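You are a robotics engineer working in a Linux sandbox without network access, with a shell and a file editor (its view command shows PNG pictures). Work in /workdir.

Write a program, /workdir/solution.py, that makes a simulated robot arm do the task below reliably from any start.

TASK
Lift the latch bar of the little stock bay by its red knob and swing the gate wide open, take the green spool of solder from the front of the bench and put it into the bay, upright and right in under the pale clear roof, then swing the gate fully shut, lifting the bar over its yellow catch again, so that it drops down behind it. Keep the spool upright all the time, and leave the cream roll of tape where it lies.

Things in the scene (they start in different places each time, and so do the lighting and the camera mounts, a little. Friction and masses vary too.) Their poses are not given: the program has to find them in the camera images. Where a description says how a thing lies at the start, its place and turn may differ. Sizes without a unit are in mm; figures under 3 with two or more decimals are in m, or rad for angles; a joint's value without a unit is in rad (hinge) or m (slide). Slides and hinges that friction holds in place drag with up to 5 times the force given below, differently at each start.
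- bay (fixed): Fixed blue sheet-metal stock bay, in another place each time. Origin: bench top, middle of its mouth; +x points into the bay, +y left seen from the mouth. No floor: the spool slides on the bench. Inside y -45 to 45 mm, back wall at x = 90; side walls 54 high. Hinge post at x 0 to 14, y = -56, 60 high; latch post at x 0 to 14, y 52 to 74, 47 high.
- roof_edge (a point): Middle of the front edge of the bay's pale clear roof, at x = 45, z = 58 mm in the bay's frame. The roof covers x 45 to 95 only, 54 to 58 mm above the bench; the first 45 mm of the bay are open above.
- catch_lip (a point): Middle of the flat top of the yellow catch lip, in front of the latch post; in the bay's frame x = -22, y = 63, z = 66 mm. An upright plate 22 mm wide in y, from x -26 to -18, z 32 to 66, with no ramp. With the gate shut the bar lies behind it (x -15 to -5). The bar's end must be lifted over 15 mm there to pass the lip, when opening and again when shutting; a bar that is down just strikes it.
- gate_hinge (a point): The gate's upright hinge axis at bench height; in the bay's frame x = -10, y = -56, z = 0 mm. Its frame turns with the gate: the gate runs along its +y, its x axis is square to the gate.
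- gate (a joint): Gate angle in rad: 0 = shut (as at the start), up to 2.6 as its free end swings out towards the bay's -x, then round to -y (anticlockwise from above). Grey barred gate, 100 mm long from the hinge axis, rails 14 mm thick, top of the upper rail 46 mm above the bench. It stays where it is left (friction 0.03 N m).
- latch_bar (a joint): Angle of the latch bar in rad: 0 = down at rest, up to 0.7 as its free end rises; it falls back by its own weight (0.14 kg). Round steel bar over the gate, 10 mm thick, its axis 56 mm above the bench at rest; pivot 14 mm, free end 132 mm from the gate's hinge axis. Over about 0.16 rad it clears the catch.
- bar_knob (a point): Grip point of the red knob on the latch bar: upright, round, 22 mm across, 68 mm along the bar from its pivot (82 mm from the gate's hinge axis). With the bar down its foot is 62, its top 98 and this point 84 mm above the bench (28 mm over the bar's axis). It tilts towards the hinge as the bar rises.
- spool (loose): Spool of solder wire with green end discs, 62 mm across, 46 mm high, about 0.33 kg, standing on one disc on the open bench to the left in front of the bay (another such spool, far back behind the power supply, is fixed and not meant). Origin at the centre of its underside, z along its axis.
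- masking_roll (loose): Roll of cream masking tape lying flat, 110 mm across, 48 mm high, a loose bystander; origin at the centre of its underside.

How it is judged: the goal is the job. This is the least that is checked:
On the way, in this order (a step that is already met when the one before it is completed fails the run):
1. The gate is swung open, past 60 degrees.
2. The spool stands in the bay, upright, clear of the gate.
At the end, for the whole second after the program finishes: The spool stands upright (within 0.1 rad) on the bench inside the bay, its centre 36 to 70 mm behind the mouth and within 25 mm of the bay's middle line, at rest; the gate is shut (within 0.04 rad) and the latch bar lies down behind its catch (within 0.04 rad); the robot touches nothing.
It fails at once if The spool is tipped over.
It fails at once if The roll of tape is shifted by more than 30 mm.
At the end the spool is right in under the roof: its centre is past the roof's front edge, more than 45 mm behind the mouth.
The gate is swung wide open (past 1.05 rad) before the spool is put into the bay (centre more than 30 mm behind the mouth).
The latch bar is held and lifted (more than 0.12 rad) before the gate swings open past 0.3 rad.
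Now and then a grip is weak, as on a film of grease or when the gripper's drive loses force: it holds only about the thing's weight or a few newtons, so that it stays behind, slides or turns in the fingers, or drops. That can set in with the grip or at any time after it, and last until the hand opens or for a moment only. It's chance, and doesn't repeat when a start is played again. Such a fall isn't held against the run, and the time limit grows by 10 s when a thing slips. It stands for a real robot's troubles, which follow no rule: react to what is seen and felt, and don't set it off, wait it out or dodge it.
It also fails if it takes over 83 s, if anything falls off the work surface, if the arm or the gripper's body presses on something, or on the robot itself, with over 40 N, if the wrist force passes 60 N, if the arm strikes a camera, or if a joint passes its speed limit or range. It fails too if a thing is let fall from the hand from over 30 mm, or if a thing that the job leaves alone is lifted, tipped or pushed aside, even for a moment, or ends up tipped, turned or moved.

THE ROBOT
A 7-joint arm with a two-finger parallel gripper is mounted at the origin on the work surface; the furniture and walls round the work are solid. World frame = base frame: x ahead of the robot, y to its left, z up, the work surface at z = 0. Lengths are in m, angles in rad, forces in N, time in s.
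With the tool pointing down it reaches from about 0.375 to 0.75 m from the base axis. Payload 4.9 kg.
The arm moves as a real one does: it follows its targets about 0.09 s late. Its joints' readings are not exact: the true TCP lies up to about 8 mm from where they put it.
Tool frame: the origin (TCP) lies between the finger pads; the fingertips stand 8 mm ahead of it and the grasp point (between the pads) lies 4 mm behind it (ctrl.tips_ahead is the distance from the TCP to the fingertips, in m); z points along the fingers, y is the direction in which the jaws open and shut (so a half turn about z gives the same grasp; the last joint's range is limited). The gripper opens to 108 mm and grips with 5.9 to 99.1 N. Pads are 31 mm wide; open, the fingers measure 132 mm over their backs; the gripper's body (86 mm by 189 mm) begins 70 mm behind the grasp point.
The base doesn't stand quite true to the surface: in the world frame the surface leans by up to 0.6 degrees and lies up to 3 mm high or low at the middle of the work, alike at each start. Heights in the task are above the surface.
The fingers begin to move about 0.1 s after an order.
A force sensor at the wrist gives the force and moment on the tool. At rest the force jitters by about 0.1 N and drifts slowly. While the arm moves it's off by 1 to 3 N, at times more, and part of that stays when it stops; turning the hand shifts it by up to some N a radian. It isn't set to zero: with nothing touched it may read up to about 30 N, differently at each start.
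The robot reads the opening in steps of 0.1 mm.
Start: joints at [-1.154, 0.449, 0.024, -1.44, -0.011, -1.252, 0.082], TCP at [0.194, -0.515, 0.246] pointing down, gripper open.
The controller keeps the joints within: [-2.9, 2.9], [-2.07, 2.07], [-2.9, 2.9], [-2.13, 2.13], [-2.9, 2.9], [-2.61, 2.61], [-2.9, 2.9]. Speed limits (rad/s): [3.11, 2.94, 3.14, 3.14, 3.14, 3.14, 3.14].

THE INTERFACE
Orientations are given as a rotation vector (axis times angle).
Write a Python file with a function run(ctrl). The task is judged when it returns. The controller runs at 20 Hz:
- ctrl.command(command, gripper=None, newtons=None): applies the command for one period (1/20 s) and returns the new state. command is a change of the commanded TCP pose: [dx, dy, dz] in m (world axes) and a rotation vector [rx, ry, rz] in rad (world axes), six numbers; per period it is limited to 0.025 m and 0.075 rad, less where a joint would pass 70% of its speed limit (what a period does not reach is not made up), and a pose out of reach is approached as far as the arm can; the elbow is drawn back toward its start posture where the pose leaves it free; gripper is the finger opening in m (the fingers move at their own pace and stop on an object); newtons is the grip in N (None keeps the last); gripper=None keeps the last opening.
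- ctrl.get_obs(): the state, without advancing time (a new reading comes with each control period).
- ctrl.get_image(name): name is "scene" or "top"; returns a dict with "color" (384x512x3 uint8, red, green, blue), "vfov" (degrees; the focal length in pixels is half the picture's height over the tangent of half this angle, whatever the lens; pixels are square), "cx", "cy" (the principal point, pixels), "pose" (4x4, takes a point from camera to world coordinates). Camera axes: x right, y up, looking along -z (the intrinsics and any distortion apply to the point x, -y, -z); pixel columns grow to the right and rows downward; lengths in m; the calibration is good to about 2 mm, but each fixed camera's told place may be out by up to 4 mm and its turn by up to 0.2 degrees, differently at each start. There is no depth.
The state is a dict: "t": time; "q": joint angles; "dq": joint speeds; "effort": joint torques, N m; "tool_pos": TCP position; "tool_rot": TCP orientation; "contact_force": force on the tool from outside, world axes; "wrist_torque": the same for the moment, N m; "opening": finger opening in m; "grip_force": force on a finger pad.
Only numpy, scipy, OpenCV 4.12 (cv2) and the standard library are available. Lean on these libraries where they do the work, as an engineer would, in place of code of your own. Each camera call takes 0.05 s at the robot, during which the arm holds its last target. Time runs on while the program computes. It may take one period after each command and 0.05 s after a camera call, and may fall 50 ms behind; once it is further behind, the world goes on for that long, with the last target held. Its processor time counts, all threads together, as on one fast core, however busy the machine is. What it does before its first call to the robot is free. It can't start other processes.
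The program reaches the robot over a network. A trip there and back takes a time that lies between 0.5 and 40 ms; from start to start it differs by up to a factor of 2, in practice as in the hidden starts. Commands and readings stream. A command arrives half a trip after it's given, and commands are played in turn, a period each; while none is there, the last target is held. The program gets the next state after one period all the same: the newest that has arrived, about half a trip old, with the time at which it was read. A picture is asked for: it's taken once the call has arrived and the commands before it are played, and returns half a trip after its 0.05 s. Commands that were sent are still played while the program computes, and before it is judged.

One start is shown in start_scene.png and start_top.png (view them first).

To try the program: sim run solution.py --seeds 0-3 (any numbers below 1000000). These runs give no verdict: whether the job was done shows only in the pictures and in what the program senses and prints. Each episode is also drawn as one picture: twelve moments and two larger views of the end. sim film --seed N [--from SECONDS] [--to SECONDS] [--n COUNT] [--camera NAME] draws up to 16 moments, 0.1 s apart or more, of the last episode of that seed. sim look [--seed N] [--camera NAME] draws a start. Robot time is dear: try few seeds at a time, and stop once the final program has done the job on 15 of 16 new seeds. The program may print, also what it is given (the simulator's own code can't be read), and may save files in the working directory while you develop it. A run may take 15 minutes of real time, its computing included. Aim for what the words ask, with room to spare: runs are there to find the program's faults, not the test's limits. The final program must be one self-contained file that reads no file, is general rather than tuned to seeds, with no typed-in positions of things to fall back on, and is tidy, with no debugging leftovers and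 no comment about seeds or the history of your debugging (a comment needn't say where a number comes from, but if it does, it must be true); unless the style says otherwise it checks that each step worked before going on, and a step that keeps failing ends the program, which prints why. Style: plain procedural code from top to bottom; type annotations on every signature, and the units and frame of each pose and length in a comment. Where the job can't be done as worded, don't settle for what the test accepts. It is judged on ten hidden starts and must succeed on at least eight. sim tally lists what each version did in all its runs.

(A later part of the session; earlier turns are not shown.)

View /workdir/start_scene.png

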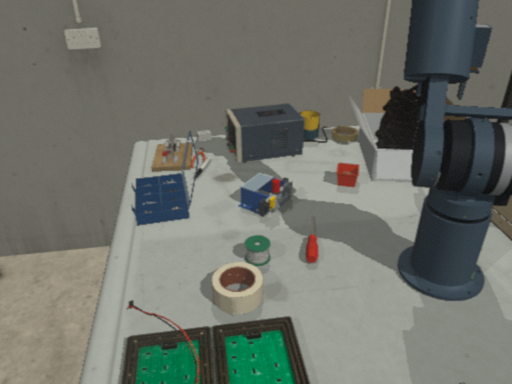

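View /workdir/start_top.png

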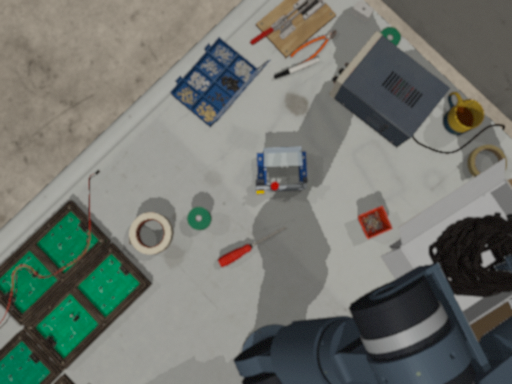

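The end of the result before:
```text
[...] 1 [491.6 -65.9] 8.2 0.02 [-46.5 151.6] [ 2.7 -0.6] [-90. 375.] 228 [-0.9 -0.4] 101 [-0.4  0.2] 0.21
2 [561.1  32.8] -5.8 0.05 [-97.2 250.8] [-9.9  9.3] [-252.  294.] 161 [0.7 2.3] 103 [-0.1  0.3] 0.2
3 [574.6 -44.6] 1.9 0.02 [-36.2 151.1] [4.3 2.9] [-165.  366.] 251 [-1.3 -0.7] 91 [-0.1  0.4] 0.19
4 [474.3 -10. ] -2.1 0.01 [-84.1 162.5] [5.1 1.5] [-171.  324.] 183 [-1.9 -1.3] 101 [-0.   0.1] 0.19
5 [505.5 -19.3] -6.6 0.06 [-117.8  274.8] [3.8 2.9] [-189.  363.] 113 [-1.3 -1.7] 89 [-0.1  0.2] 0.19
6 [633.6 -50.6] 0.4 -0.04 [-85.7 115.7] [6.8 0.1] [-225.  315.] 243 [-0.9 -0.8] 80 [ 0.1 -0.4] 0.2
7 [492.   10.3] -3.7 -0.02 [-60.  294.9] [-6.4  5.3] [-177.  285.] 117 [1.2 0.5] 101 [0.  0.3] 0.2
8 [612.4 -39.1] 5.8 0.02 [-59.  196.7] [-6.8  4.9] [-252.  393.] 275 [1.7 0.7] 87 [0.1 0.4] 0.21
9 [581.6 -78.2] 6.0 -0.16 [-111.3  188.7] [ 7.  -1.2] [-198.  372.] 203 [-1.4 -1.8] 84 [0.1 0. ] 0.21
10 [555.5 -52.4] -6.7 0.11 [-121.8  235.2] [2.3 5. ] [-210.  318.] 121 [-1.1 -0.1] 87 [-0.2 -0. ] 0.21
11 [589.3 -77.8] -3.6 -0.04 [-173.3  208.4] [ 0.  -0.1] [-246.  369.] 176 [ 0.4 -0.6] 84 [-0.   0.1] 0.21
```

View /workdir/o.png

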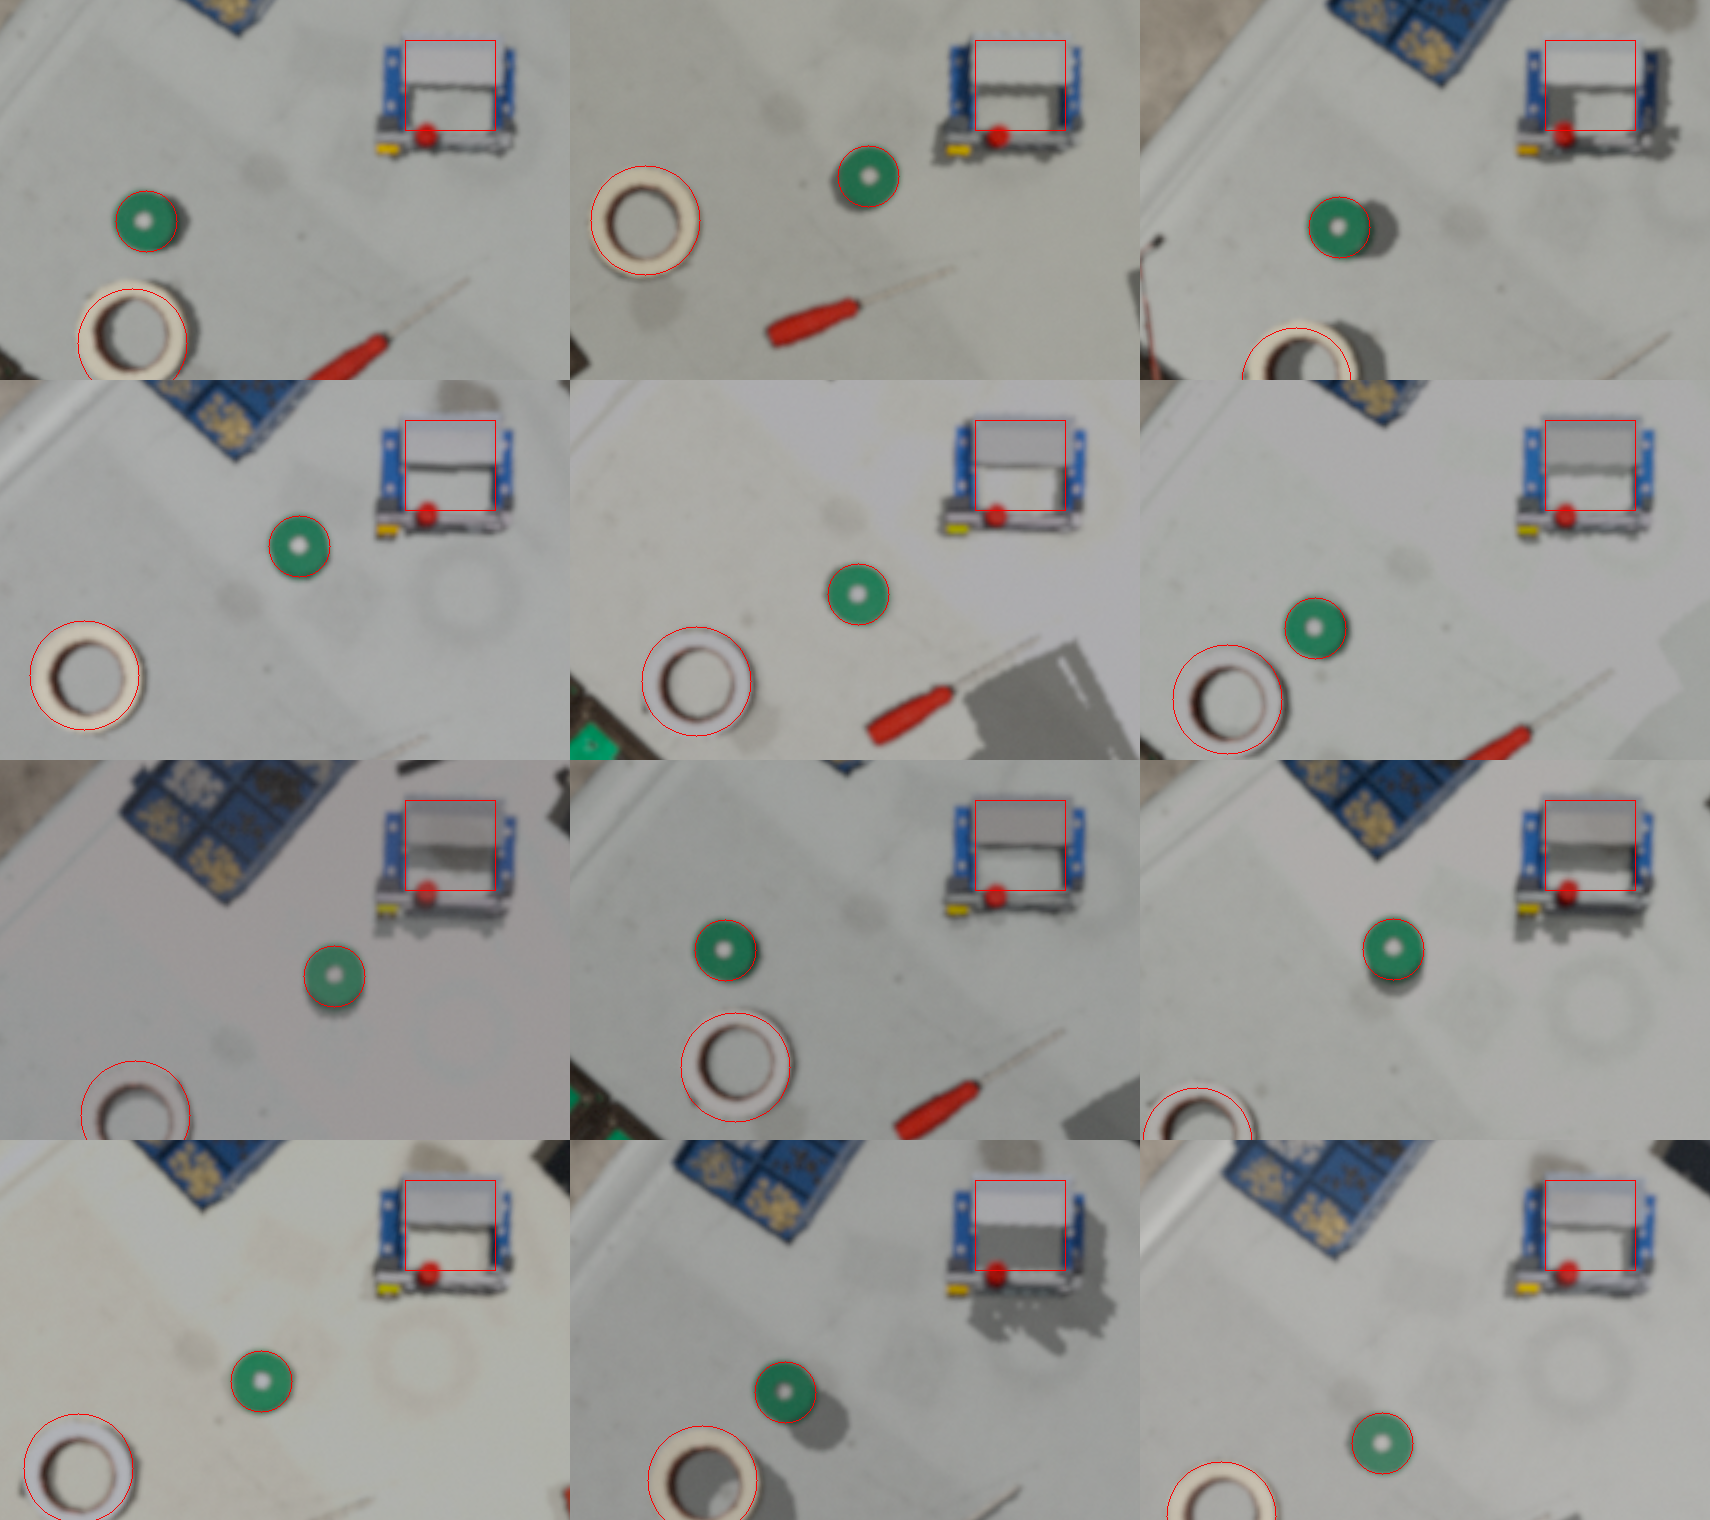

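```bash
cd /workdir; cat >> head.py <<'E'
# The hand (m).
FINGER_THICKNESS, FINGER_WIDTH = 0.012, 0.031
SWEEP_RADIUS = 0.046  # of the spool with the fingers on it, about the spool's axis
MIN_REACH = 0.38  # from the base axis, tool pointing down

# The plan: heights of the TCP above the bench (m).
TRAVEL_HEIGHT, HOVER_HEIGHT = 0.20, 0.135
KNOB_GRIP_HEIGHT, SPOOL_GRIP_HEIGHT, PUSH_HEIGHT = 0.080, 0.035, 0.022
CARRY_LIFT = 0.008  # so low that a spool that slips lands upright
# Places of the spool's axis (m, bay frame xy).
LANE_START = np.array([-0.060, 0.0])
SET_DOWN = np.array([-0.012, 0.0])  # the leading finger stays short of the roof
# Angles (rad).
GATE_OPEN, GATE_OPEN_ENOUGH, GATE_PAST_CATCH, GATE_SHUT = 1.9, 1.75, 0.28, 0.03
BAR_LIFTED = 0.27
JAWS_ALONG_X = -np.pi / 2  # hand yaw in the bay frame, with the hand's side housing to the left

PERIOD = 0.05  # s
TRIES = 4


class StepFailed(Exception):
    """A step cannot be done; the message says why."""
E
cat > mot.py <<'E'


def find_gate(scene: dict, bay: Array) -> Optional[float]:
    """Gate angle (rad) that puts the knob on a red patch of the scene picture."""
    gates = np.arange(0.0, 2.6, 0.0125)
    knobs = np.array([bar_point(gate, resting_lift(gate), KNOB[2]) for gate in gates])
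    expected = project(scene, to_world(bay, knobs))
    misses = [np.linalg.norm(expected - pixel, axis=1) for pixel in knob_pixels(scene)]
    if not misses or np.min(misses) > 2.5:
        return None
    return float(gates[np.min(misses, axis=0).argmin()])


def look(ctrl: Any, shift: Array) -> dict:
    """Scene picture, its principal point moved by shift (pixels) to agree with the top camera."""
    scene = ctrl.get_image("scene")
    return dict(scene, cx=scene["cx"] + shift[0], cy=scene["cy"] + shift[1])


def survey(ctrl: Any) -> tuple[Array, Array, Array, Array]:
    """Bay pose (world), scene picture's shift (pixels), spool and tape places (m, bay frame xy)."""
    missing = ""
    for _ in range(TRIES):
        top, scene = ctrl.get_image("top"), ctrl.get_image("scene")
        bay = find_bay(top)
        if bay is None:
            missing = "bay"
            continue
        expected = project(scene, to_world(bay, KNOB))
        shifts = [pixel - expected for pixel in knob_pixels(scene) if np.linalg.norm(pixel - expected) < 8]
        if not shifts:
            missing = "knob"
            continue
        scene = look(ctrl, shifts[0])
        spool, tape = find_spool(top, bay), find_tape(scene, bay)
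        if spool is not None and tape is not None:
            return bay, shifts[0], spool[:2], tape[:2]
        missing = "spool" if spool is None else "roll of tape"
    raise StepFailed(f"the cameras do not show the {missing}")


# ------------------------------------------------------------------ motion
# The arm takes changes of its target, so `arm` keeps that target: {"ctrl": ..., "target": Pose}.

def hand_pose(bay: Array, point: Array, yaw: float) -> Pose:
    """World pose of the hand pointing down at a point (m) and yaw (rad) of the bay frame."""
    return to_world(bay, point), Rotation.from_euler("xz", [np.pi, bay[3] + yaw])


def knob_pose(bay: Array, gate: float, lift: float) -> Pose:
    """World pose of the hand on the knob, jaws square to the gate, tilted with the bar (rad)."""
    turn = Rotation.from_euler("xzxz", [np.pi, JAWS_ALONG_X, lift, bay[3] + gate])
    return to_world(bay, bar_point(gate, lift, KNOB_GRIP_HEIGHT)), turn


def measured_pose(state: dict) -> Pose:
    """The hand's pose (world) in a reading."""
    return np.array(state["tool_pos"]), Rotation.from_rotvec(state["tool_rot"])


def step_to(arm: dict, pose: Pose) -> dict:
    """Move the target to a nearby pose (world) for one period; returns the reading."""
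    position, turn = arm["target"]
    arm["target"] = pose
    return arm["ctrl"].command(np.concatenate([pose[0] - position, (pose[1] * turn.inv()).as_rotvec()]))


def hold(arm: dict, periods: int) -> Array:
    """Stand still; returns the force on the tool (N, world) over the last two periods."""
    forces = [arm["ctrl"].command(np.zeros(6))["contact_force"] for _ in range(periods)]
    return np.mean(forces[-2:], axis=0)


def follow(arm: dict, path: Callable[[float], Pose], seconds: float, limit: float,
           min_opening: float = 0.0, rest: Optional[Array] = None) -> bool:
    """Run along path(0..1), taking `seconds` at cruising speed plus a ramp at each end.

    Stops and returns False if the force differs by over `limit` (N) from `rest` (N, world;
    by default the force at the outset), or the jaws close to under `min_opening` (m).
    """
    ramp = 5  # periods
    ticks = np.arange(int(np.ceil(seconds / PERIOD)) + ramp) + 0.5
    speed = np.minimum(np.minimum(ticks, ticks[::-1]), ramp)
    if rest is None:
        rest = arm["ctrl"].get_obs()["contact_force"]
    for fraction in np.cumsum(speed) / speed.sum():
        state = step_to(arm, path(min(fraction, 1.0)))
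        if np.linalg.norm(state["contact_force"] - rest) > limit or state["opening"] < min_opening:
            step_to(arm, measured_pose(state))  # take back the target's lead over the arm
            return False
    return True


def move(arm: dict, goal: Pose, speed: float, limit: float = 15.0,
         min_opening: float = 0.0, rest: Optional[Array] = None) -> bool:
    """Straight to a pose (world) at up to `speed` (m/s); stops as `follow` does."""
    position, turn = arm["target"]
    way, angle = goal[0] - position, (goal[1] * turn.inv()).as_rotvec()
    seconds = max(np.linalg.norm(way) / speed, np.linalg.norm(angle) / 1.3)
    return follow(arm, lambda s: (position + s * way, Rotation.from_rotvec(s * angle) * turn),
                  seconds, limit, min_opening, rest)


def travel(arm: dict, goal: Pose, speed: float = 0.3) -> None:
    """Move through free space to a pose (world), making up what the arm could not follow."""
    for _ in range(TRIES):
        if not move(arm, goal, speed, limit=20.0):
            raise StepFailed("the hand met something where the way should be free")
        hold(arm, 3)
        position, turn = measured_pose(arm["ctrl"].get_obs())
        if np.linalg.norm(position - goal[0]) < 0.003 and (turn * goal[1].inv()).magnitude() < 0.03:
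            return
        hold(arm, 4)
        arm["target"] = measured_pose(arm["ctrl"].get_obs())
    raise StepFailed(f"the arm cannot reach {np.round(goal[0], 3)}")


def rise(arm: dict, bay: Array, height: float) -> None:
    """Lift the hand straight up to a height above the bench (m)."""
    position, turn = arm["target"]
    travel(arm, (np.append(position[:2], bay[2] + height), turn), 0.2)


def start_jaws(arm: dict, opening: float, newtons: float = 20.0) -> None:
    """Send the fingers towards an opening (m) with a grip (N), without waiting."""
    arm["ctrl"].command(np.zeros(6), gripper=opening, newtons=newtons)


def set_jaws(arm: dict, opening: float, newtons: float = 20.0) -> float:
    """Send the fingers towards an opening (m) with a grip (N); returns where they stop (m)."""
    start_jaws(arm, opening, newtons)
    seen = []
    for _ in range(60):
        seen.append(arm["ctrl"].command(np.zeros(6))["opening"])
        if abs(seen[-1] - opening) < 0.001 or (len(seen) >= 6 and np.ptp(seen[-3:]) < 0.0003):
            break
    return seen[-1]


# ---------------------------------------------------------------- the steps

def feel_knob_top(arm: dict, bay: Array) -> float:
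    """Touch the knob's top with shut fingers; returns how much higher it is than expected (m)."""
    tcp_on_top = np.append(KNOB[:2], KNOB_TOP + arm["ctrl"].tips_ahead)
    set_jaws(arm, 0.0)
    travel(arm, hand_pose(bay, tcp_on_top + [0, 0, 0.016], 0.0), 0.2)
    if move(arm, hand_pose(bay, tcp_on_top - [0, 0, 0.016], 0.0), 0.015, limit=3.5, rest=hold(arm, 3)):
        raise StepFailed("the fingers did not find the top of the knob")
    touch = to_bay(bay, arm["target"][0])
    travel(arm, hand_pose(bay, touch + [0, 0, 0.008], 0.0), 0.1)
    return float(touch[2] - tcp_on_top[2])


def feel_knob_side(arm: dict, bay: Array, axis: int, yaw: float) -> float:
    """How far (m) the knob lies beyond its expected place along the bay's x (0) or y (1) axis.

    The hand stands off centre and closes gently until one finger meets the knob, from the
    side where that presses the gate or the bar on to its stop. yaw (rad, bay frame) sets
    the jaws along the axis.
    """
    along = np.eye(3)[axis]
    set_jaws(arm, 0.088)
    travel(arm, hand_pose(bay, np.append(KNOB[:2], KNOB_GRIP_HEIGHT + 0.004) + 0.015 * along, yaw), 0.1)
    for _ in range(TRIES):
        rest = hold(arm, 2)
        opening = set_jaws(arm, 0.0, 7.0)
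        push = Rotation.from_euler("z", -bay[3]).apply(hold(arm, 2) - rest)[axis]
        hand = to_bay(bay, arm["ctrl"].get_obs()["tool_pos"])[axis]
        if push < -1.0 and opening > KNOB_WIDTH - 0.002:
            return float(hand - opening / 2 + KNOB_WIDTH / 2 - KNOB[axis])
        set_jaws(arm, 0.088)
        travel(arm, (arm["target"][0] + to_world(bay, 0.005 * along) - bay[:3], arm["target"][1]), 0.1)
    raise StepFailed("the fingers did not find the side of the knob")


def feel_bay(arm: dict, seen_bay: Array) -> Array:
    """The bay's pose as the arm has it (world), from touching the knob from three sides."""
    start_jaws(arm, 0.0)
    travel(arm, hand_pose(seen_bay, np.append(KNOB[:2], TRAVEL_HEIGHT), 0.0), 0.35)
    bay = seen_bay.copy()
    bay[2] += feel_knob_top(arm, bay)
    bay[:3] = to_world(bay, np.array([0.0, feel_knob_side(arm, bay, 1, 0.0), 0.0]))
    bay[:3] = to_world(bay, np.array([feel_knob_side(arm, bay, 0, JAWS_ALONG_X), 0.0, 0.0]))
    return bay


def swing_by_knob(arm: dict, bay: Array, start: float, end: float) -> str:
    """Grip the knob, lift the bar, swing the gate from start to end (rad), lower the bar.

    The hand must be round the knob. Returns what went wrong, or "" if nothing was felt.
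    """
    if abs(set_jaws(arm, 0.0, 16.0) - KNOB_WIDTH) > 0.004:
        return "the knob is not between the fingers"
    held = KNOB_WIDTH - 0.004
    rest = hold(arm, 2)
    if not follow(arm, lambda s: knob_pose(bay, start, np.interp(s, [0, 1], [resting_lift(start), BAR_LIFTED])),
                  0.5, 14.0, held, rest):
        return "the bar did not come up with the hand"
    turn_at = float(np.clip(GATE_PAST_CATCH, min(start, end), max(start, end)))
    for a, b in ((start, turn_at), (turn_at, end)):
        rate = 0.25 if max(a, b) <= GATE_PAST_CATCH else 0.8  # rad/s: slowly by the catch
        if a != b and not follow(arm, lambda s: knob_pose(bay, a + s * (b - a), BAR_LIFTED),
                                 abs(b - a) / rate, 14.0, held, rest):
            return "the gate was blocked or the knob slipped"
    # Meeting resistance here only means that the bar is down already.
    follow(arm, lambda s: knob_pose(bay, end, BAR_LIFTED * (1 - s) + 0.02 * s), 0.7, 10.0, held)
    return ""


def move_gate(arm: dict, bay: Array, read_gate: Callable[[], Optional[float]],
              gate: float, goal: float) -> float:
    """Bring the gate from its angle to GATE_OPEN or to shut (rad); returns the angle then seen."""
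    trouble = ""
    for _ in range(TRIES):
        grip = knob_pose(bay, gate, resting_lift(gate))
        start_jaws(arm, 0.052)
        if np.linalg.norm(arm["target"][0][:2] - grip[0][:2]) > 0.025 or arm["target"][0][2] > grip[0][2] + 0.02:
            travel(arm, (np.append(grip[0][:2], bay[2] + HOVER_HEIGHT), grip[1]))
        trouble = swing_by_knob(arm, bay, gate, goal) if move(arm, grip, 0.08, limit=10.0) else "the way to the knob is blocked"
        set_jaws(arm, 0.052)
        rise(arm, bay, HOVER_HEIGHT + 0.01)
        gate = read_gate()
        if gate is None:
            raise StepFailed("the scene camera does not show the knob")
        if not trouble and (gate > GATE_OPEN_ENOUGH if goal == GATE_OPEN else gate < GATE_SHUT):
            return gate
        trouble = trouble or "the gate did not end where the hand did"
        print(f"{trouble}: the gate stands at {gate:.2f} rad")
    raise StepFailed(trouble)


def clearance(points: Array, tape: Array) -> Array:
    """Distance (m) from points (m, bay frame xy) to the tape, the catch or the bay's left side."""
    centres = np.array([tape, CATCH[:2]] + [[x, CATCH[1]] for x in np.arange(0.0, BACK_WALL, 0.02)])
    radii = np.array([TAPE_RADIUS + 0.004] + [0.012] * (len(centres) - 1))
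    return np.min(np.linalg.norm(points[..., None, :] - centres, axis=-1) - radii, axis=-1)


def choose_grip_yaw(spool: Array, tape: Array, opening: float) -> float:
    """Hand yaw (rad, bay frame) nearest to JAWS_ALONG_X that leaves the open fingers room."""
    corners = np.array([[x * FINGER_WIDTH / 2, y * (opening / 2 + FINGER_THICKNESS), 0.0]
                        for x in (-1, 0, 1) for y in (-1, 1)])
    turns = np.linspace(-np.pi / 2, np.pi / 2, 37)
    room = np.array([clearance(spool + Rotation.from_euler("z", JAWS_ALONG_X + turn).apply(corners)[:, :2], tape).min()
                     for turn in turns])
    return JAWS_ALONG_X + turns[np.argmax(np.minimum(room, 0.025) - 0.002 * np.abs(turns))]


def choose_via(bay: Array, spool: Array, tape: Array) -> Array:
    """Corner (m, bay frame xy) of a short two-leg way from the spool to LANE_START with room."""
    vias = grid(np.arange(-0.20, 0.02, 0.005), np.linspace(LANE_START[1], spool[1], 16), 0.0).reshape(-1, 3)[:, :2]
    legs = [np.linspace(spool, vias, 16), np.linspace(vias, LANE_START, 16)]
    cost = np.zeros(len(vias))
    for leg in legs:
        tight = np.maximum(SWEEP_RADIUS + 0.020 - clearance(leg, tape), 0)
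        reach = np.linalg.norm(leg - to_bay(bay, np.zeros(3))[:2], axis=-1)
        near = np.maximum(MIN_REACH + 0.010 - reach, 0)
        cost += np.linalg.norm(leg[-1] - leg[0], axis=-1) * (1 + np.mean((tight / 0.006) ** 2 + (near / 0.004) ** 2, axis=0))
    return vias[cost.argmin()]


def carry_spool(arm: dict, bay: Array, spool: Array, tape: Array) -> str:
    """Take the spool (m, bay frame xy) just above the bench to SET_DOWN, and let go.

    Returns what went wrong, or "" if nothing was felt.
    """
    opening, held = 2 * SPOOL_RADIUS + 0.024, 2 * SPOOL_RADIUS - 0.006
    yaw, via = choose_grip_yaw(spool, tape, opening), choose_via(bay, spool, tape)
    start_jaws(arm, opening)
    travel(arm, hand_pose(bay, np.append(spool, HOVER_HEIGHT), yaw))
    travel(arm, hand_pose(bay, np.append(spool, SPOOL_HEIGHT + 0.022), yaw), 0.2)
    if not move(arm, hand_pose(bay, np.append(spool, SPOOL_GRIP_HEIGHT), yaw), 0.05, limit=6.0):
        return "a finger met something on the way down to the spool"
    trouble = "" if abs(set_jaws(arm, 0.0, 35.0) - 2 * SPOOL_RADIUS) < 0.006 else "the spool is not between the fingers"
    midway = yaw + (JAWS_ALONG_X - yaw) * np.linalg.norm(via - spool) / (
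        np.linalg.norm(via - spool) + np.linalg.norm(via - LANE_START) + 1e-6)
    for place, turn, speed in ((spool, yaw, 0.04), (via, midway, 0.10),
                               (LANE_START, JAWS_ALONG_X, 0.10), (SET_DOWN, JAWS_ALONG_X, 0.05)):
        goal = hand_pose(bay, np.append(place, SPOOL_GRIP_HEIGHT + CARRY_LIFT), turn)
        if not trouble and not move(arm, goal, speed, limit=10.0, min_opening=held):
            trouble = "the spool slipped or met something"
    position, turn = arm["target"]
    move(arm, (np.append(position[:2], bay[2] + SPOOL_GRIP_HEIGHT - 0.005), turn), 0.015,
         limit=5.0, min_opening=held, rest=hold(arm, 3))
    set_jaws(arm, 2 * SPOOL_RADIUS + 0.012)
    return trouble


def push_spool(arm: dict, bay: Array, spool: Array) -> float:
    """Push the spool (m, bay frame xy) to the back wall with the back of the shut fingers.

    Returns how far behind the mouth (m) its centre was felt to stop.
    """
    behind = SPOOL_RADIUS + FINGER_THICKNESS  # from the spool's centre back to the TCP
    depth = BACK_WALL - SPOOL_RADIUS

    def pushing_at(x: float, y: float, height: float) -> Pose:
        return hand_pose(bay, np.array([x - behind, y, height]), JAWS_ALONG_X)

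    start_jaws(arm, 0.0)
    travel(arm, pushing_at(spool[0] - 0.010, spool[1], SPOOL_HEIGHT + 0.022), 0.15)
    set_jaws(arm, 0.0)
    if not move(arm, pushing_at(spool[0] - 0.010, spool[1], PUSH_HEIGHT), 0.06, limit=6.0):
        return float(spool[0])
    rest = hold(arm, 3)
    if move(arm, pushing_at(depth - 0.008, 0.0, PUSH_HEIGHT), 0.04, limit=9.0, rest=rest):
        move(arm, pushing_at(depth + 0.006, 0.0, PUSH_HEIGHT), 0.012, limit=7.0, rest=rest)
    end = to_bay(bay, arm["target"][0])
    travel(arm, pushing_at(end[0] + behind - 0.008, end[1], PUSH_HEIGHT), 0.08)
    return float(end[0] + behind)


def stow_spool(arm: dict, bay: Array, read_spool: Callable[[], Optional[Array]], spool: Array, tape: Array) -> None:
    """Bring the spool (m, bay frame xy) into the mouth, then push it in under the roof."""
    trouble = ""
    for _ in range(TRIES + 1):
        if abs(spool[1]) > 0.013 or spool[0] < -0.035:
            trouble = carry_spool(arm, bay, spool, tape)
            rise(arm, bay, HOVER_HEIGHT - 0.02)
        else:
            depth = push_spool(arm, bay, spool)
            rise(arm, bay, HOVER_HEIGHT)
            print("DBG depth", depth, read_spool())
            if depth > 0.052:
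                return
            trouble = f"the spool stopped {depth * 1000:.0f} mm behind the mouth"
        if trouble:
            print(trouble)
        seen = read_spool()
        print("DBG spool", seen)
        if seen is None:
            raise StepFailed("the scene camera does not show the spool standing")
        spool = seen[:2]
    raise StepFailed(trouble or "the spool does not stay in the mouth of the bay")


def run(ctrl: Any) -> None:
    """Do the job; a step that keeps failing ends the program with its reason."""
    arm = {"ctrl": ctrl, "target": measured_pose(ctrl.get_obs())}
    try:
        seen_bay, shift, spool, tape = survey(ctrl)

        def read_gate() -> Optional[float]:
            return find_gate(look(ctrl, shift), seen_bay)

        def read_spool() -> Optional[Array]:
            return find_spool(look(ctrl, shift), seen_bay)

        bay = feel_bay(arm, seen_bay)
        print("DBG offset", (bay - seen_bay) * 1000, seen_bay, spool, tape, ctrl.get_obs()["t"])
        gate = move_gate(arm, bay, read_gate, 0.0, GATE_OPEN)
        print(f"gate open at {gate:.2f} rad")
        stow_spool(arm, bay, read_spool, spool, tape)
        print("spool under the roof")
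        gate = move_gate(arm, bay, read_gate, gate, -0.005)
        print(f"gate shut at {gate:.2f} rad, bar down behind its catch")
    except StepFailed as failure:
        print(f"stopped: {failure}")
E
cat > wrap.py <<'E'


_run = run
def run(ctrl):
    import pickle, sys, os, builtins
    log=[]; ims=[]
    class W:
        tips_ahead=ctrl.tips_ahead
        def command(s,c,**k):
            o=ctrl.command(c,**k); f=sys._getframe(1); n=[]
            while f.f_code.co_name!='run': n.append(f.f_code.co_name+':'+str(f.f_lineno)); f=f.f_back
            log.append((o,np.array(c),n)); return o
        def get_obs(s): return ctrl.get_obs()
        def get_image(s,n):
            i=ctrl.get_image(n); ims.append((ctrl.get_obs()['t'],n,i)); return i
    np.set_printoptions(precision=4,suppress=True,linewidth=200)
    try: _run(W())
    finally:
        k=len(os.listdir('/workdir/logs')); print('log',k)
        pickle.dump((log,ims),open(f'/workdir/logs/{k}.pkl','wb'))
E
mkdir -p logs; cat head.py vis.py mot.py > solution.py; cat solution.py wrap.py > dev.py
cat > lg.py <<'E'
import pickle,sys,numpy as np,itertools
np.set_printoptions(precision=1,suppress=True,linewidth=220)
log,ims=pickle.load(open(f'logs/{sys.argv[1]}.pkl','rb'))
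if len(sys.argv)>2:
    f0=None
    for o,c,n in log:
        if float(sys.argv[2])<=o['t']<=float(sys.argv[3]):
            f0=o['contact_force'] if f0 is None else f0
            print(f"{o['t']:.2f}",o['tool_pos']*1e3,o['contact_force']-f0,f"{o['opening']*1e3:.1f} {o['grip_force']:.1f}",n[:3])
else:
    skip=('step_to','follow','move','hold','travel','set_jaws','start_jaws','rise','<listcomp>')
    for k,g in itertools.groupby(log,key=lambda l:[x for x in l[2] if x.split(':')[0] not in skip][0]):
        g=list(g);F=np.array([l[0]['contact_force'] for l in g]);o=g[-1][0];d=F-F[0]
        print(f"{g[0][0]['t']:.1f}-{o['t']:.1f} {k:22s}",o['tool_pos']*1e3,'Fmax',d[np.linalg.norm(d,axis=1).argmax()],f"w {o['opening']*1e3:.1f} g {o['grip_force']:.1f} q4 {min(l[0]['q'][3] for l in g):.2f} q7 {o['q'][6]:.2f}")
E
sim run dev.py --seeds 4; python3 lg.py 0
```

```text
seed 4: ran (6.32 s)
  peaks (forces smoothed over 0.04 s; joint_speed as a share of its limit): {'wrist_N': 19.33, 'joint_speed': 0.21}
  printed:
    stopped: the hand met something where the way should be free
    log 0
seed 4 drawn, picture: /workdir/pics/film_14_4.png
1 run
0.2-0.2 feel_bay:391           [ 194.1 -514.4  246. ] Fmax [0. 0. 0.] w 107.6 g 0.0 q4 -1.44 q7 0.08
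0.3-2.4 feel_bay:392           [498.    8.2 200.1] Fmax [-1.8 -1.4 -0.8] w 0.4 g 0.0 q4 -1.89 q7 0.33
2.5-2.5 feel_knob_top:358      [498.1   6.2 200.9] Fmax [ 0.  -0.1 -0.3] w 0.4 g 0.0 q4 -1.75 q7 0.33
2.5-3.3 feel_knob_top:359      [497.8   7.2 121.9] Fmax [-0.1 -0.1 -1.9] w 0.4 g 0.0 q4 -1.83 q7 0.32
3.4-4.8 feel_knob_top:360      [498.7   7.7 106.5] Fmax [-5.   2.  21.6] w 0.4 g 11.0 q4 -1.83 q7 0.27
4.8-5.0 feel_knob_top:363      [498.7   7.5 107.7] Fmax [  4.4  -1.3 -15.6] w 0.4 g 0.0 q4 -1.81 q7 0.26
```

```bash
cd /workdir; python3 lg.py 0 3.0 6
```

```text
3.00 [498.5   7.5 147.7] [0. 0. 0.] 0.4 0.0 ['step_to:278', 'follow:300', 'move:313']
3.05 [498.1   7.5 138.8] [-0.1 -0.8 -1. ] 0.4 0.0 ['step_to:278', 'follow:300', 'move:313']
3.10 [497.8   7.5 131.5] [-0.4 -0.6 -0.3] 0.4 0.0 ['step_to:278', 'follow:300', 'move:313']
3.15 [497.6   7.5 126.2] [-0.1 -0.4 -0. ] 0.4 0.0 ['step_to:278', 'follow:300', 'move:313']
3.20 [497.6   7.3 123.1] [ 0.4 -0.6 -0.3] 0.4 0.0 ['hold:283', 'travel:322', 'feel_knob_top:359']
3.25 [497.9   7.1 122. ] [ 0.3 -0.5  0.2] 0.4 0.0 ['hold:283', 'travel:322', 'feel_knob_top:359']
3.30 [497.8   7.2 121.9] [ 0.1 -0.6  1. ] 0.4 0.0 ['hold:283', 'travel:322', 'feel_knob_top:359']
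3.35 [498.    7.3 122.2] [ 0.2 -0.3  1. ] 0.4 0.0 ['hold:283', 'feel_knob_top:360', 'feel_bay:394']
3.40 [498.3   7.3 122.6] [ 0.4 -0.5  0.9] 0.4 0.0 ['hold:283', 'feel_knob_top:360', 'feel_bay:394']
3.45 [498.6   7.4 123. ] [ 0.6 -0.8  1. ] 0.4 0.0 ['hold:283', 'feel_knob_top:360', 'feel_bay:394']
3.50 [498.7   7.4 123.2] [ 0.3 -0.6  0.9] 0.4 0.0 ['step_to:278', 'follow:300', 'move:313']
3.55 [498.8   7.4 123.2] [ 0.2 -0.6  0.8] 0.4 0.0 ['step_to:278', 'follow:300', 'move:313']
3.60 [498.8   7.4 123. ] [ 0.4 -0.5  0.9] 0.4 0.0 ['step_to:278', 'follow:300', 'move:313']
3.65 [498.8   7.4 122.7] [ 0.2 -0.4  0.7] 0.4 0.0 ['step_to:278', 'follow:300', 'move:313']
3.70 [498.7   7.5 122.2] [ 0.2 -0.5  0.9] 0.4 0.0 ['step_to:278', 'follow:300', 'move:313']
3.75 [498.7   7.5 121.5] [ 0.2 -0.6  1. ] 0.4 0.0 ['step_to:278', 'follow:300', 'move:313']
3.80 [498.7   7.5 120.8] [ 0.  -0.6  0.9] 0.4 0.0 ['step_to:278', 'follow:300', 'move:313']
3.85 [498.6   7.5 120. ] [-0.  -0.5  1.1] 0.4 0.0 ['step_to:278', 'follow:300', 'move:313']
3.90 [498.6   7.5 119.2] [-0.1 -0.5  0.5] 0.4 0.0 ['step_to:278', 'follow:300', 'move:313']
3.95 [498.5   7.5 118.4] [-0.2 -0.5  0.7] 0.4 0.0 ['step_to:278', 'follow:300', 'move:313']
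4.00 [498.6   7.5 117.6] [-0.  -0.8  0.7] 0.4 0.0 ['step_to:278', 'follow:300', 'move:313']
4.05 [498.6   7.5 116.9] [-0.  -0.6  0.6] 0.4 0.0 ['step_to:278', 'follow:300', 'move:313']
4.10 [498.6   7.5 116.1] [-0.  -0.6  0.6] 0.4 0.0 ['step_to:278', 'follow:300', 'move:313']
4.15 [498.6   7.6 115.4] [-0.1 -0.9  0.8] 0.4 0.0 ['step_to:278', 'follow:300', 'move:313']
4.20 [498.6   7.5 114.7] [ 0.1 -0.8  0.8] 0.4 0.0 ['step_to:278', 'follow:300', 'move:313']
4.25 [498.6   7.5 113.9] [ 0.1 -0.7  0.7] 0.4 0.0 ['step_to:278', 'follow:300', 'move:313']
4.30 [498.6   7.5 113.2] [ 0.1 -0.7  0.5] 0.4 0.0 ['step_to:278', 'follow:300', 'move:313']
4.35 [498.6   7.5 112.4] [-0.  -0.7  0.7] 0.4 0.0 ['step_to:278', 'follow:300', 'move:313']
4.40 [498.6   7.5 111.7] [-0.  -0.7  1. ] 0.4 0.0 ['step_to:278', 'follow:300', 'move:313']
4.45 [498.6   7.5 111. ] [-0.  -0.7  0.9] 0.4 0.0 ['step_to:278', 'follow:300', 'move:313']
4.50 [498.6   7.5 110.2] [ 0.1 -0.6  0.7] 0.4 0.0 ['step_to:278', 'follow:300', 'move:313']
4.55 [498.6   7.6 109.5] [ 0.1 -0.4  0.6] 0.4 0.0 ['step_to:278', 'follow:300', 'move:313']
4.60 [498.6   7.5 108.7] [-0.  -0.5  0.7] 0.4 0.0 ['step_to:278', 'follow:300', 'move:313']
4.65 [498.6   7.5 108. ] [ 0.2 -0.6  0.8] 0.4 0.0 ['step_to:278', 'follow:300', 'move:313']
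4.70 [498.6   7.5 107.2] [ 0.2 -0.7  0.9] 0.4 0.0 ['step_to:278', 'follow:300', 'move:313']
4.75 [498.7   7.6 106.7] [-2.2  1.6 16.2] 0.4 7.7 ['step_to:278', 'follow:300', 'move:313']
4.80 [498.7   7.7 106.5] [-4.7  1.7 22.7] 0.4 11.0 ['step_to:278', 'follow:302', 'move:313']
4.85 [498.7   7.6 106.7] [-4.4  0.9 16.3] 0.4 7.6 ['step_to:278', 'follow:300', 'move:313']
4.90 [498.7   7.6 106.9] [-2.3  0.1  7.1] 0.4 3.2 ['step_to:278', 'follow:300', 'move:313']
4.95 [498.7   7.5 107.1] [ 0.  -0.5  0.7] 0.4 0.0 ['step_to:278', 'follow:300', 'move:313']
5.00 [498.7   7.5 107.7] [-0.  -0.5  0.8] 0.4 0.0 ['step_to:278', 'follow:302', 'move:313']
```

```bash
cd /workdir; python3 - <<'E'
s=open('mot.py').read()
s=s.replace('''    if rest is None:
        rest = arm["ctrl"].get_obs()["contact_force"]
    for fraction in np.cumsum(speed) / speed.sum():
        state = step_to(arm, path(min(fraction, 1.0)))
''','''    state = arm["ctrl"].get_obs()
    if rest is None:
        rest = state["contact_force"]
    for fraction in np.cumsum(speed) / speed.sum():
        before, state = state, step_to(arm, path(min(fraction, 1.0)))
''').replace('''            step_to(arm, measured_pose(state))  # take back the target's lead over the arm
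''','''            step_to(arm, measured_pose(before))  # the arm is stiff: back to where all was well
            hold(arm, 3)
''').replace("tcp_on_top + [0, 0, 0.016]","tcp_on_top + [0, 0, 0.014]").replace("0.0), 0.015, limit=3.5","0.0), 0.009, limit=3.0").replace("turn), 0.015,\n","turn), 0.010,\n")
open('mot.py','w').write(s)
E
cat > mk.sh <<'E'
cat head.py vis.py mot.py > solution.py; cat solution.py wrap.py > dev.py
E
sh mk.sh; sim run dev.py --seeds 4; python3 lg.py 1
```

```text
seed 4: stopped at 11.51 s: the program stopped with an error, or used up its computing time (11.51 s)
  peaks (forces smoothed over 0.04 s; joint_speed as a share of its limit): {'wrist_N': 40.07, 'joint_speed': 0.34}
  printed:
    Traceback (most recent call last):
      File "/workdir/dev.py", line 590, in run
        try: _run(W())
             ~~~~^^^^^
      File "/workdir/dev.py", line 566, in run
        gate = move_gate(arm, bay, read_gate, 0.0, GATE_OPEN)
      File "/workdir/dev.py", line 430, in move_gate
        grip = knob_pose(bay, gate, resting_lift(gate))
      File "/workdir/dev.py", line 265, in knob_pose
        turn = Rotation.from_euler("xzxz", [np.pi, JAWS_ALONG_X, lift, bay[3] + gate])
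      File "scipy/spatial/transform/_rotation.pyx", line 1413, in scipy.spatial.transform._rotation.Rotation.from_euler
    ValueError: Expected axis specification to be a non-empty string of upto 3 characters, got xzxz
    DBG offset [ 3.7526 -6.2285  1.2881  0.    ] [ 0.5055 -0.0192  0.     -0.1162] [-0.1179  0.2747] [-0.195  0.363] 11.5
    log 1
seed 4 drawn, picture: /workdir/pics/film_15_4.png
1 run
0.2-0.2 feel_bay:393           [ 194.1 -514.4  246. ] Fmax [0. 0. 0.] w 107.6 g 0.0 q4 -1.44 q7 0.08
0.3-2.4 feel_bay:394           [498.    8.2 200.1] Fmax [-1.8 -1.4 -0.8] w 0.4 g 0.0 q4 -1.89 q7 0.33
2.5-2.5 feel_knob_top:360      [498.1   6.2 200.9] Fmax [ 0.  -0.1 -0.3] w 0.4 g 0.0 q4 -1.75 q7 0.33
2.5-3.3 feel_knob_top:361      [497.8   7.2 119.9] Fmax [-0.1 -0.1 -1.8] w 0.4 g 0.0 q4 -1.83 q7 0.32
3.4-5.4 feel_knob_top:362      [498.7   7.4 107.2] Fmax [-2.8  1.1 12. ] w 0.4 g 0.0 q4 -1.83 q7 0.25
5.5-5.9 feel_knob_top:365      [498.9   7.4 116.1] Fmax [ 0.2 -0.1  0.7] w 0.4 g 0.0 q4 -1.81 q7 0.24
6.0-6.8 feel_knob_side:377     [498.7   7.3 115.8] Fmax [ 0.2 -0.1  0.2] w 87.6 g 0.0 q4 -1.79 q7 0.22
6.8-7.5 feel_knob_side:378     [500.   22.6  85.3] Fmax [ 0.2 -0.2  0.8] w 88.0 g 0.0 q4 -1.80 q7 0.25
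7.6-7.7 feel_knob_side:380     [499.9  22.2  85.4] Fmax [-0.   0.1 -0.1] w 88.0 g 0.0 q4 -1.80 q7 0.24
7.7-8.3 feel_knob_side:381     [499.7  18.4  86. ] Fmax [ -0.7 -14.6  -4.3] w 55.0 g 7.0 q4 -1.80 q7 0.24
8.3-8.4 feel_knob_side:382     [499.6  18.4  85.9] Fmax [0.  0.1 0.1] w 55.1 g 7.0 q4 -1.80 q7 0.24
8.4-8.9 feel_knob_side:377     [500.5  22.9  85.9] Fmax [ 3.6 39.5 11.7] w 87.1 g 0.0 q4 -1.80 q7 0.23
9.0-10.6 feel_knob_side:378     [513.1   0.3  85.3] Fmax [-1.8  0.4 -0.1] w 88.0 g 0.0 q4 -1.80 q7 1.54
10.7-10.7 feel_knob_side:380     [512.9   0.7  85.4] Fmax [0.2 0.1 0.1] w 88.0 g 0.0 q4 -1.67 q7 1.55
10.8-11.4 feel_knob_side:381     [508.3   0.7  85.3] Fmax [-13.9   3.3  12.6] w 34.1 g 7.0 q4 -1.69 q7 1.59
11.4-11.5 feel_knob_side:382     [508.3   0.7  85.3] Fmax [ 0.1 -0.1 -0.2] w 34.1 g 7.0 q4 -1.70 q7 1.60
```

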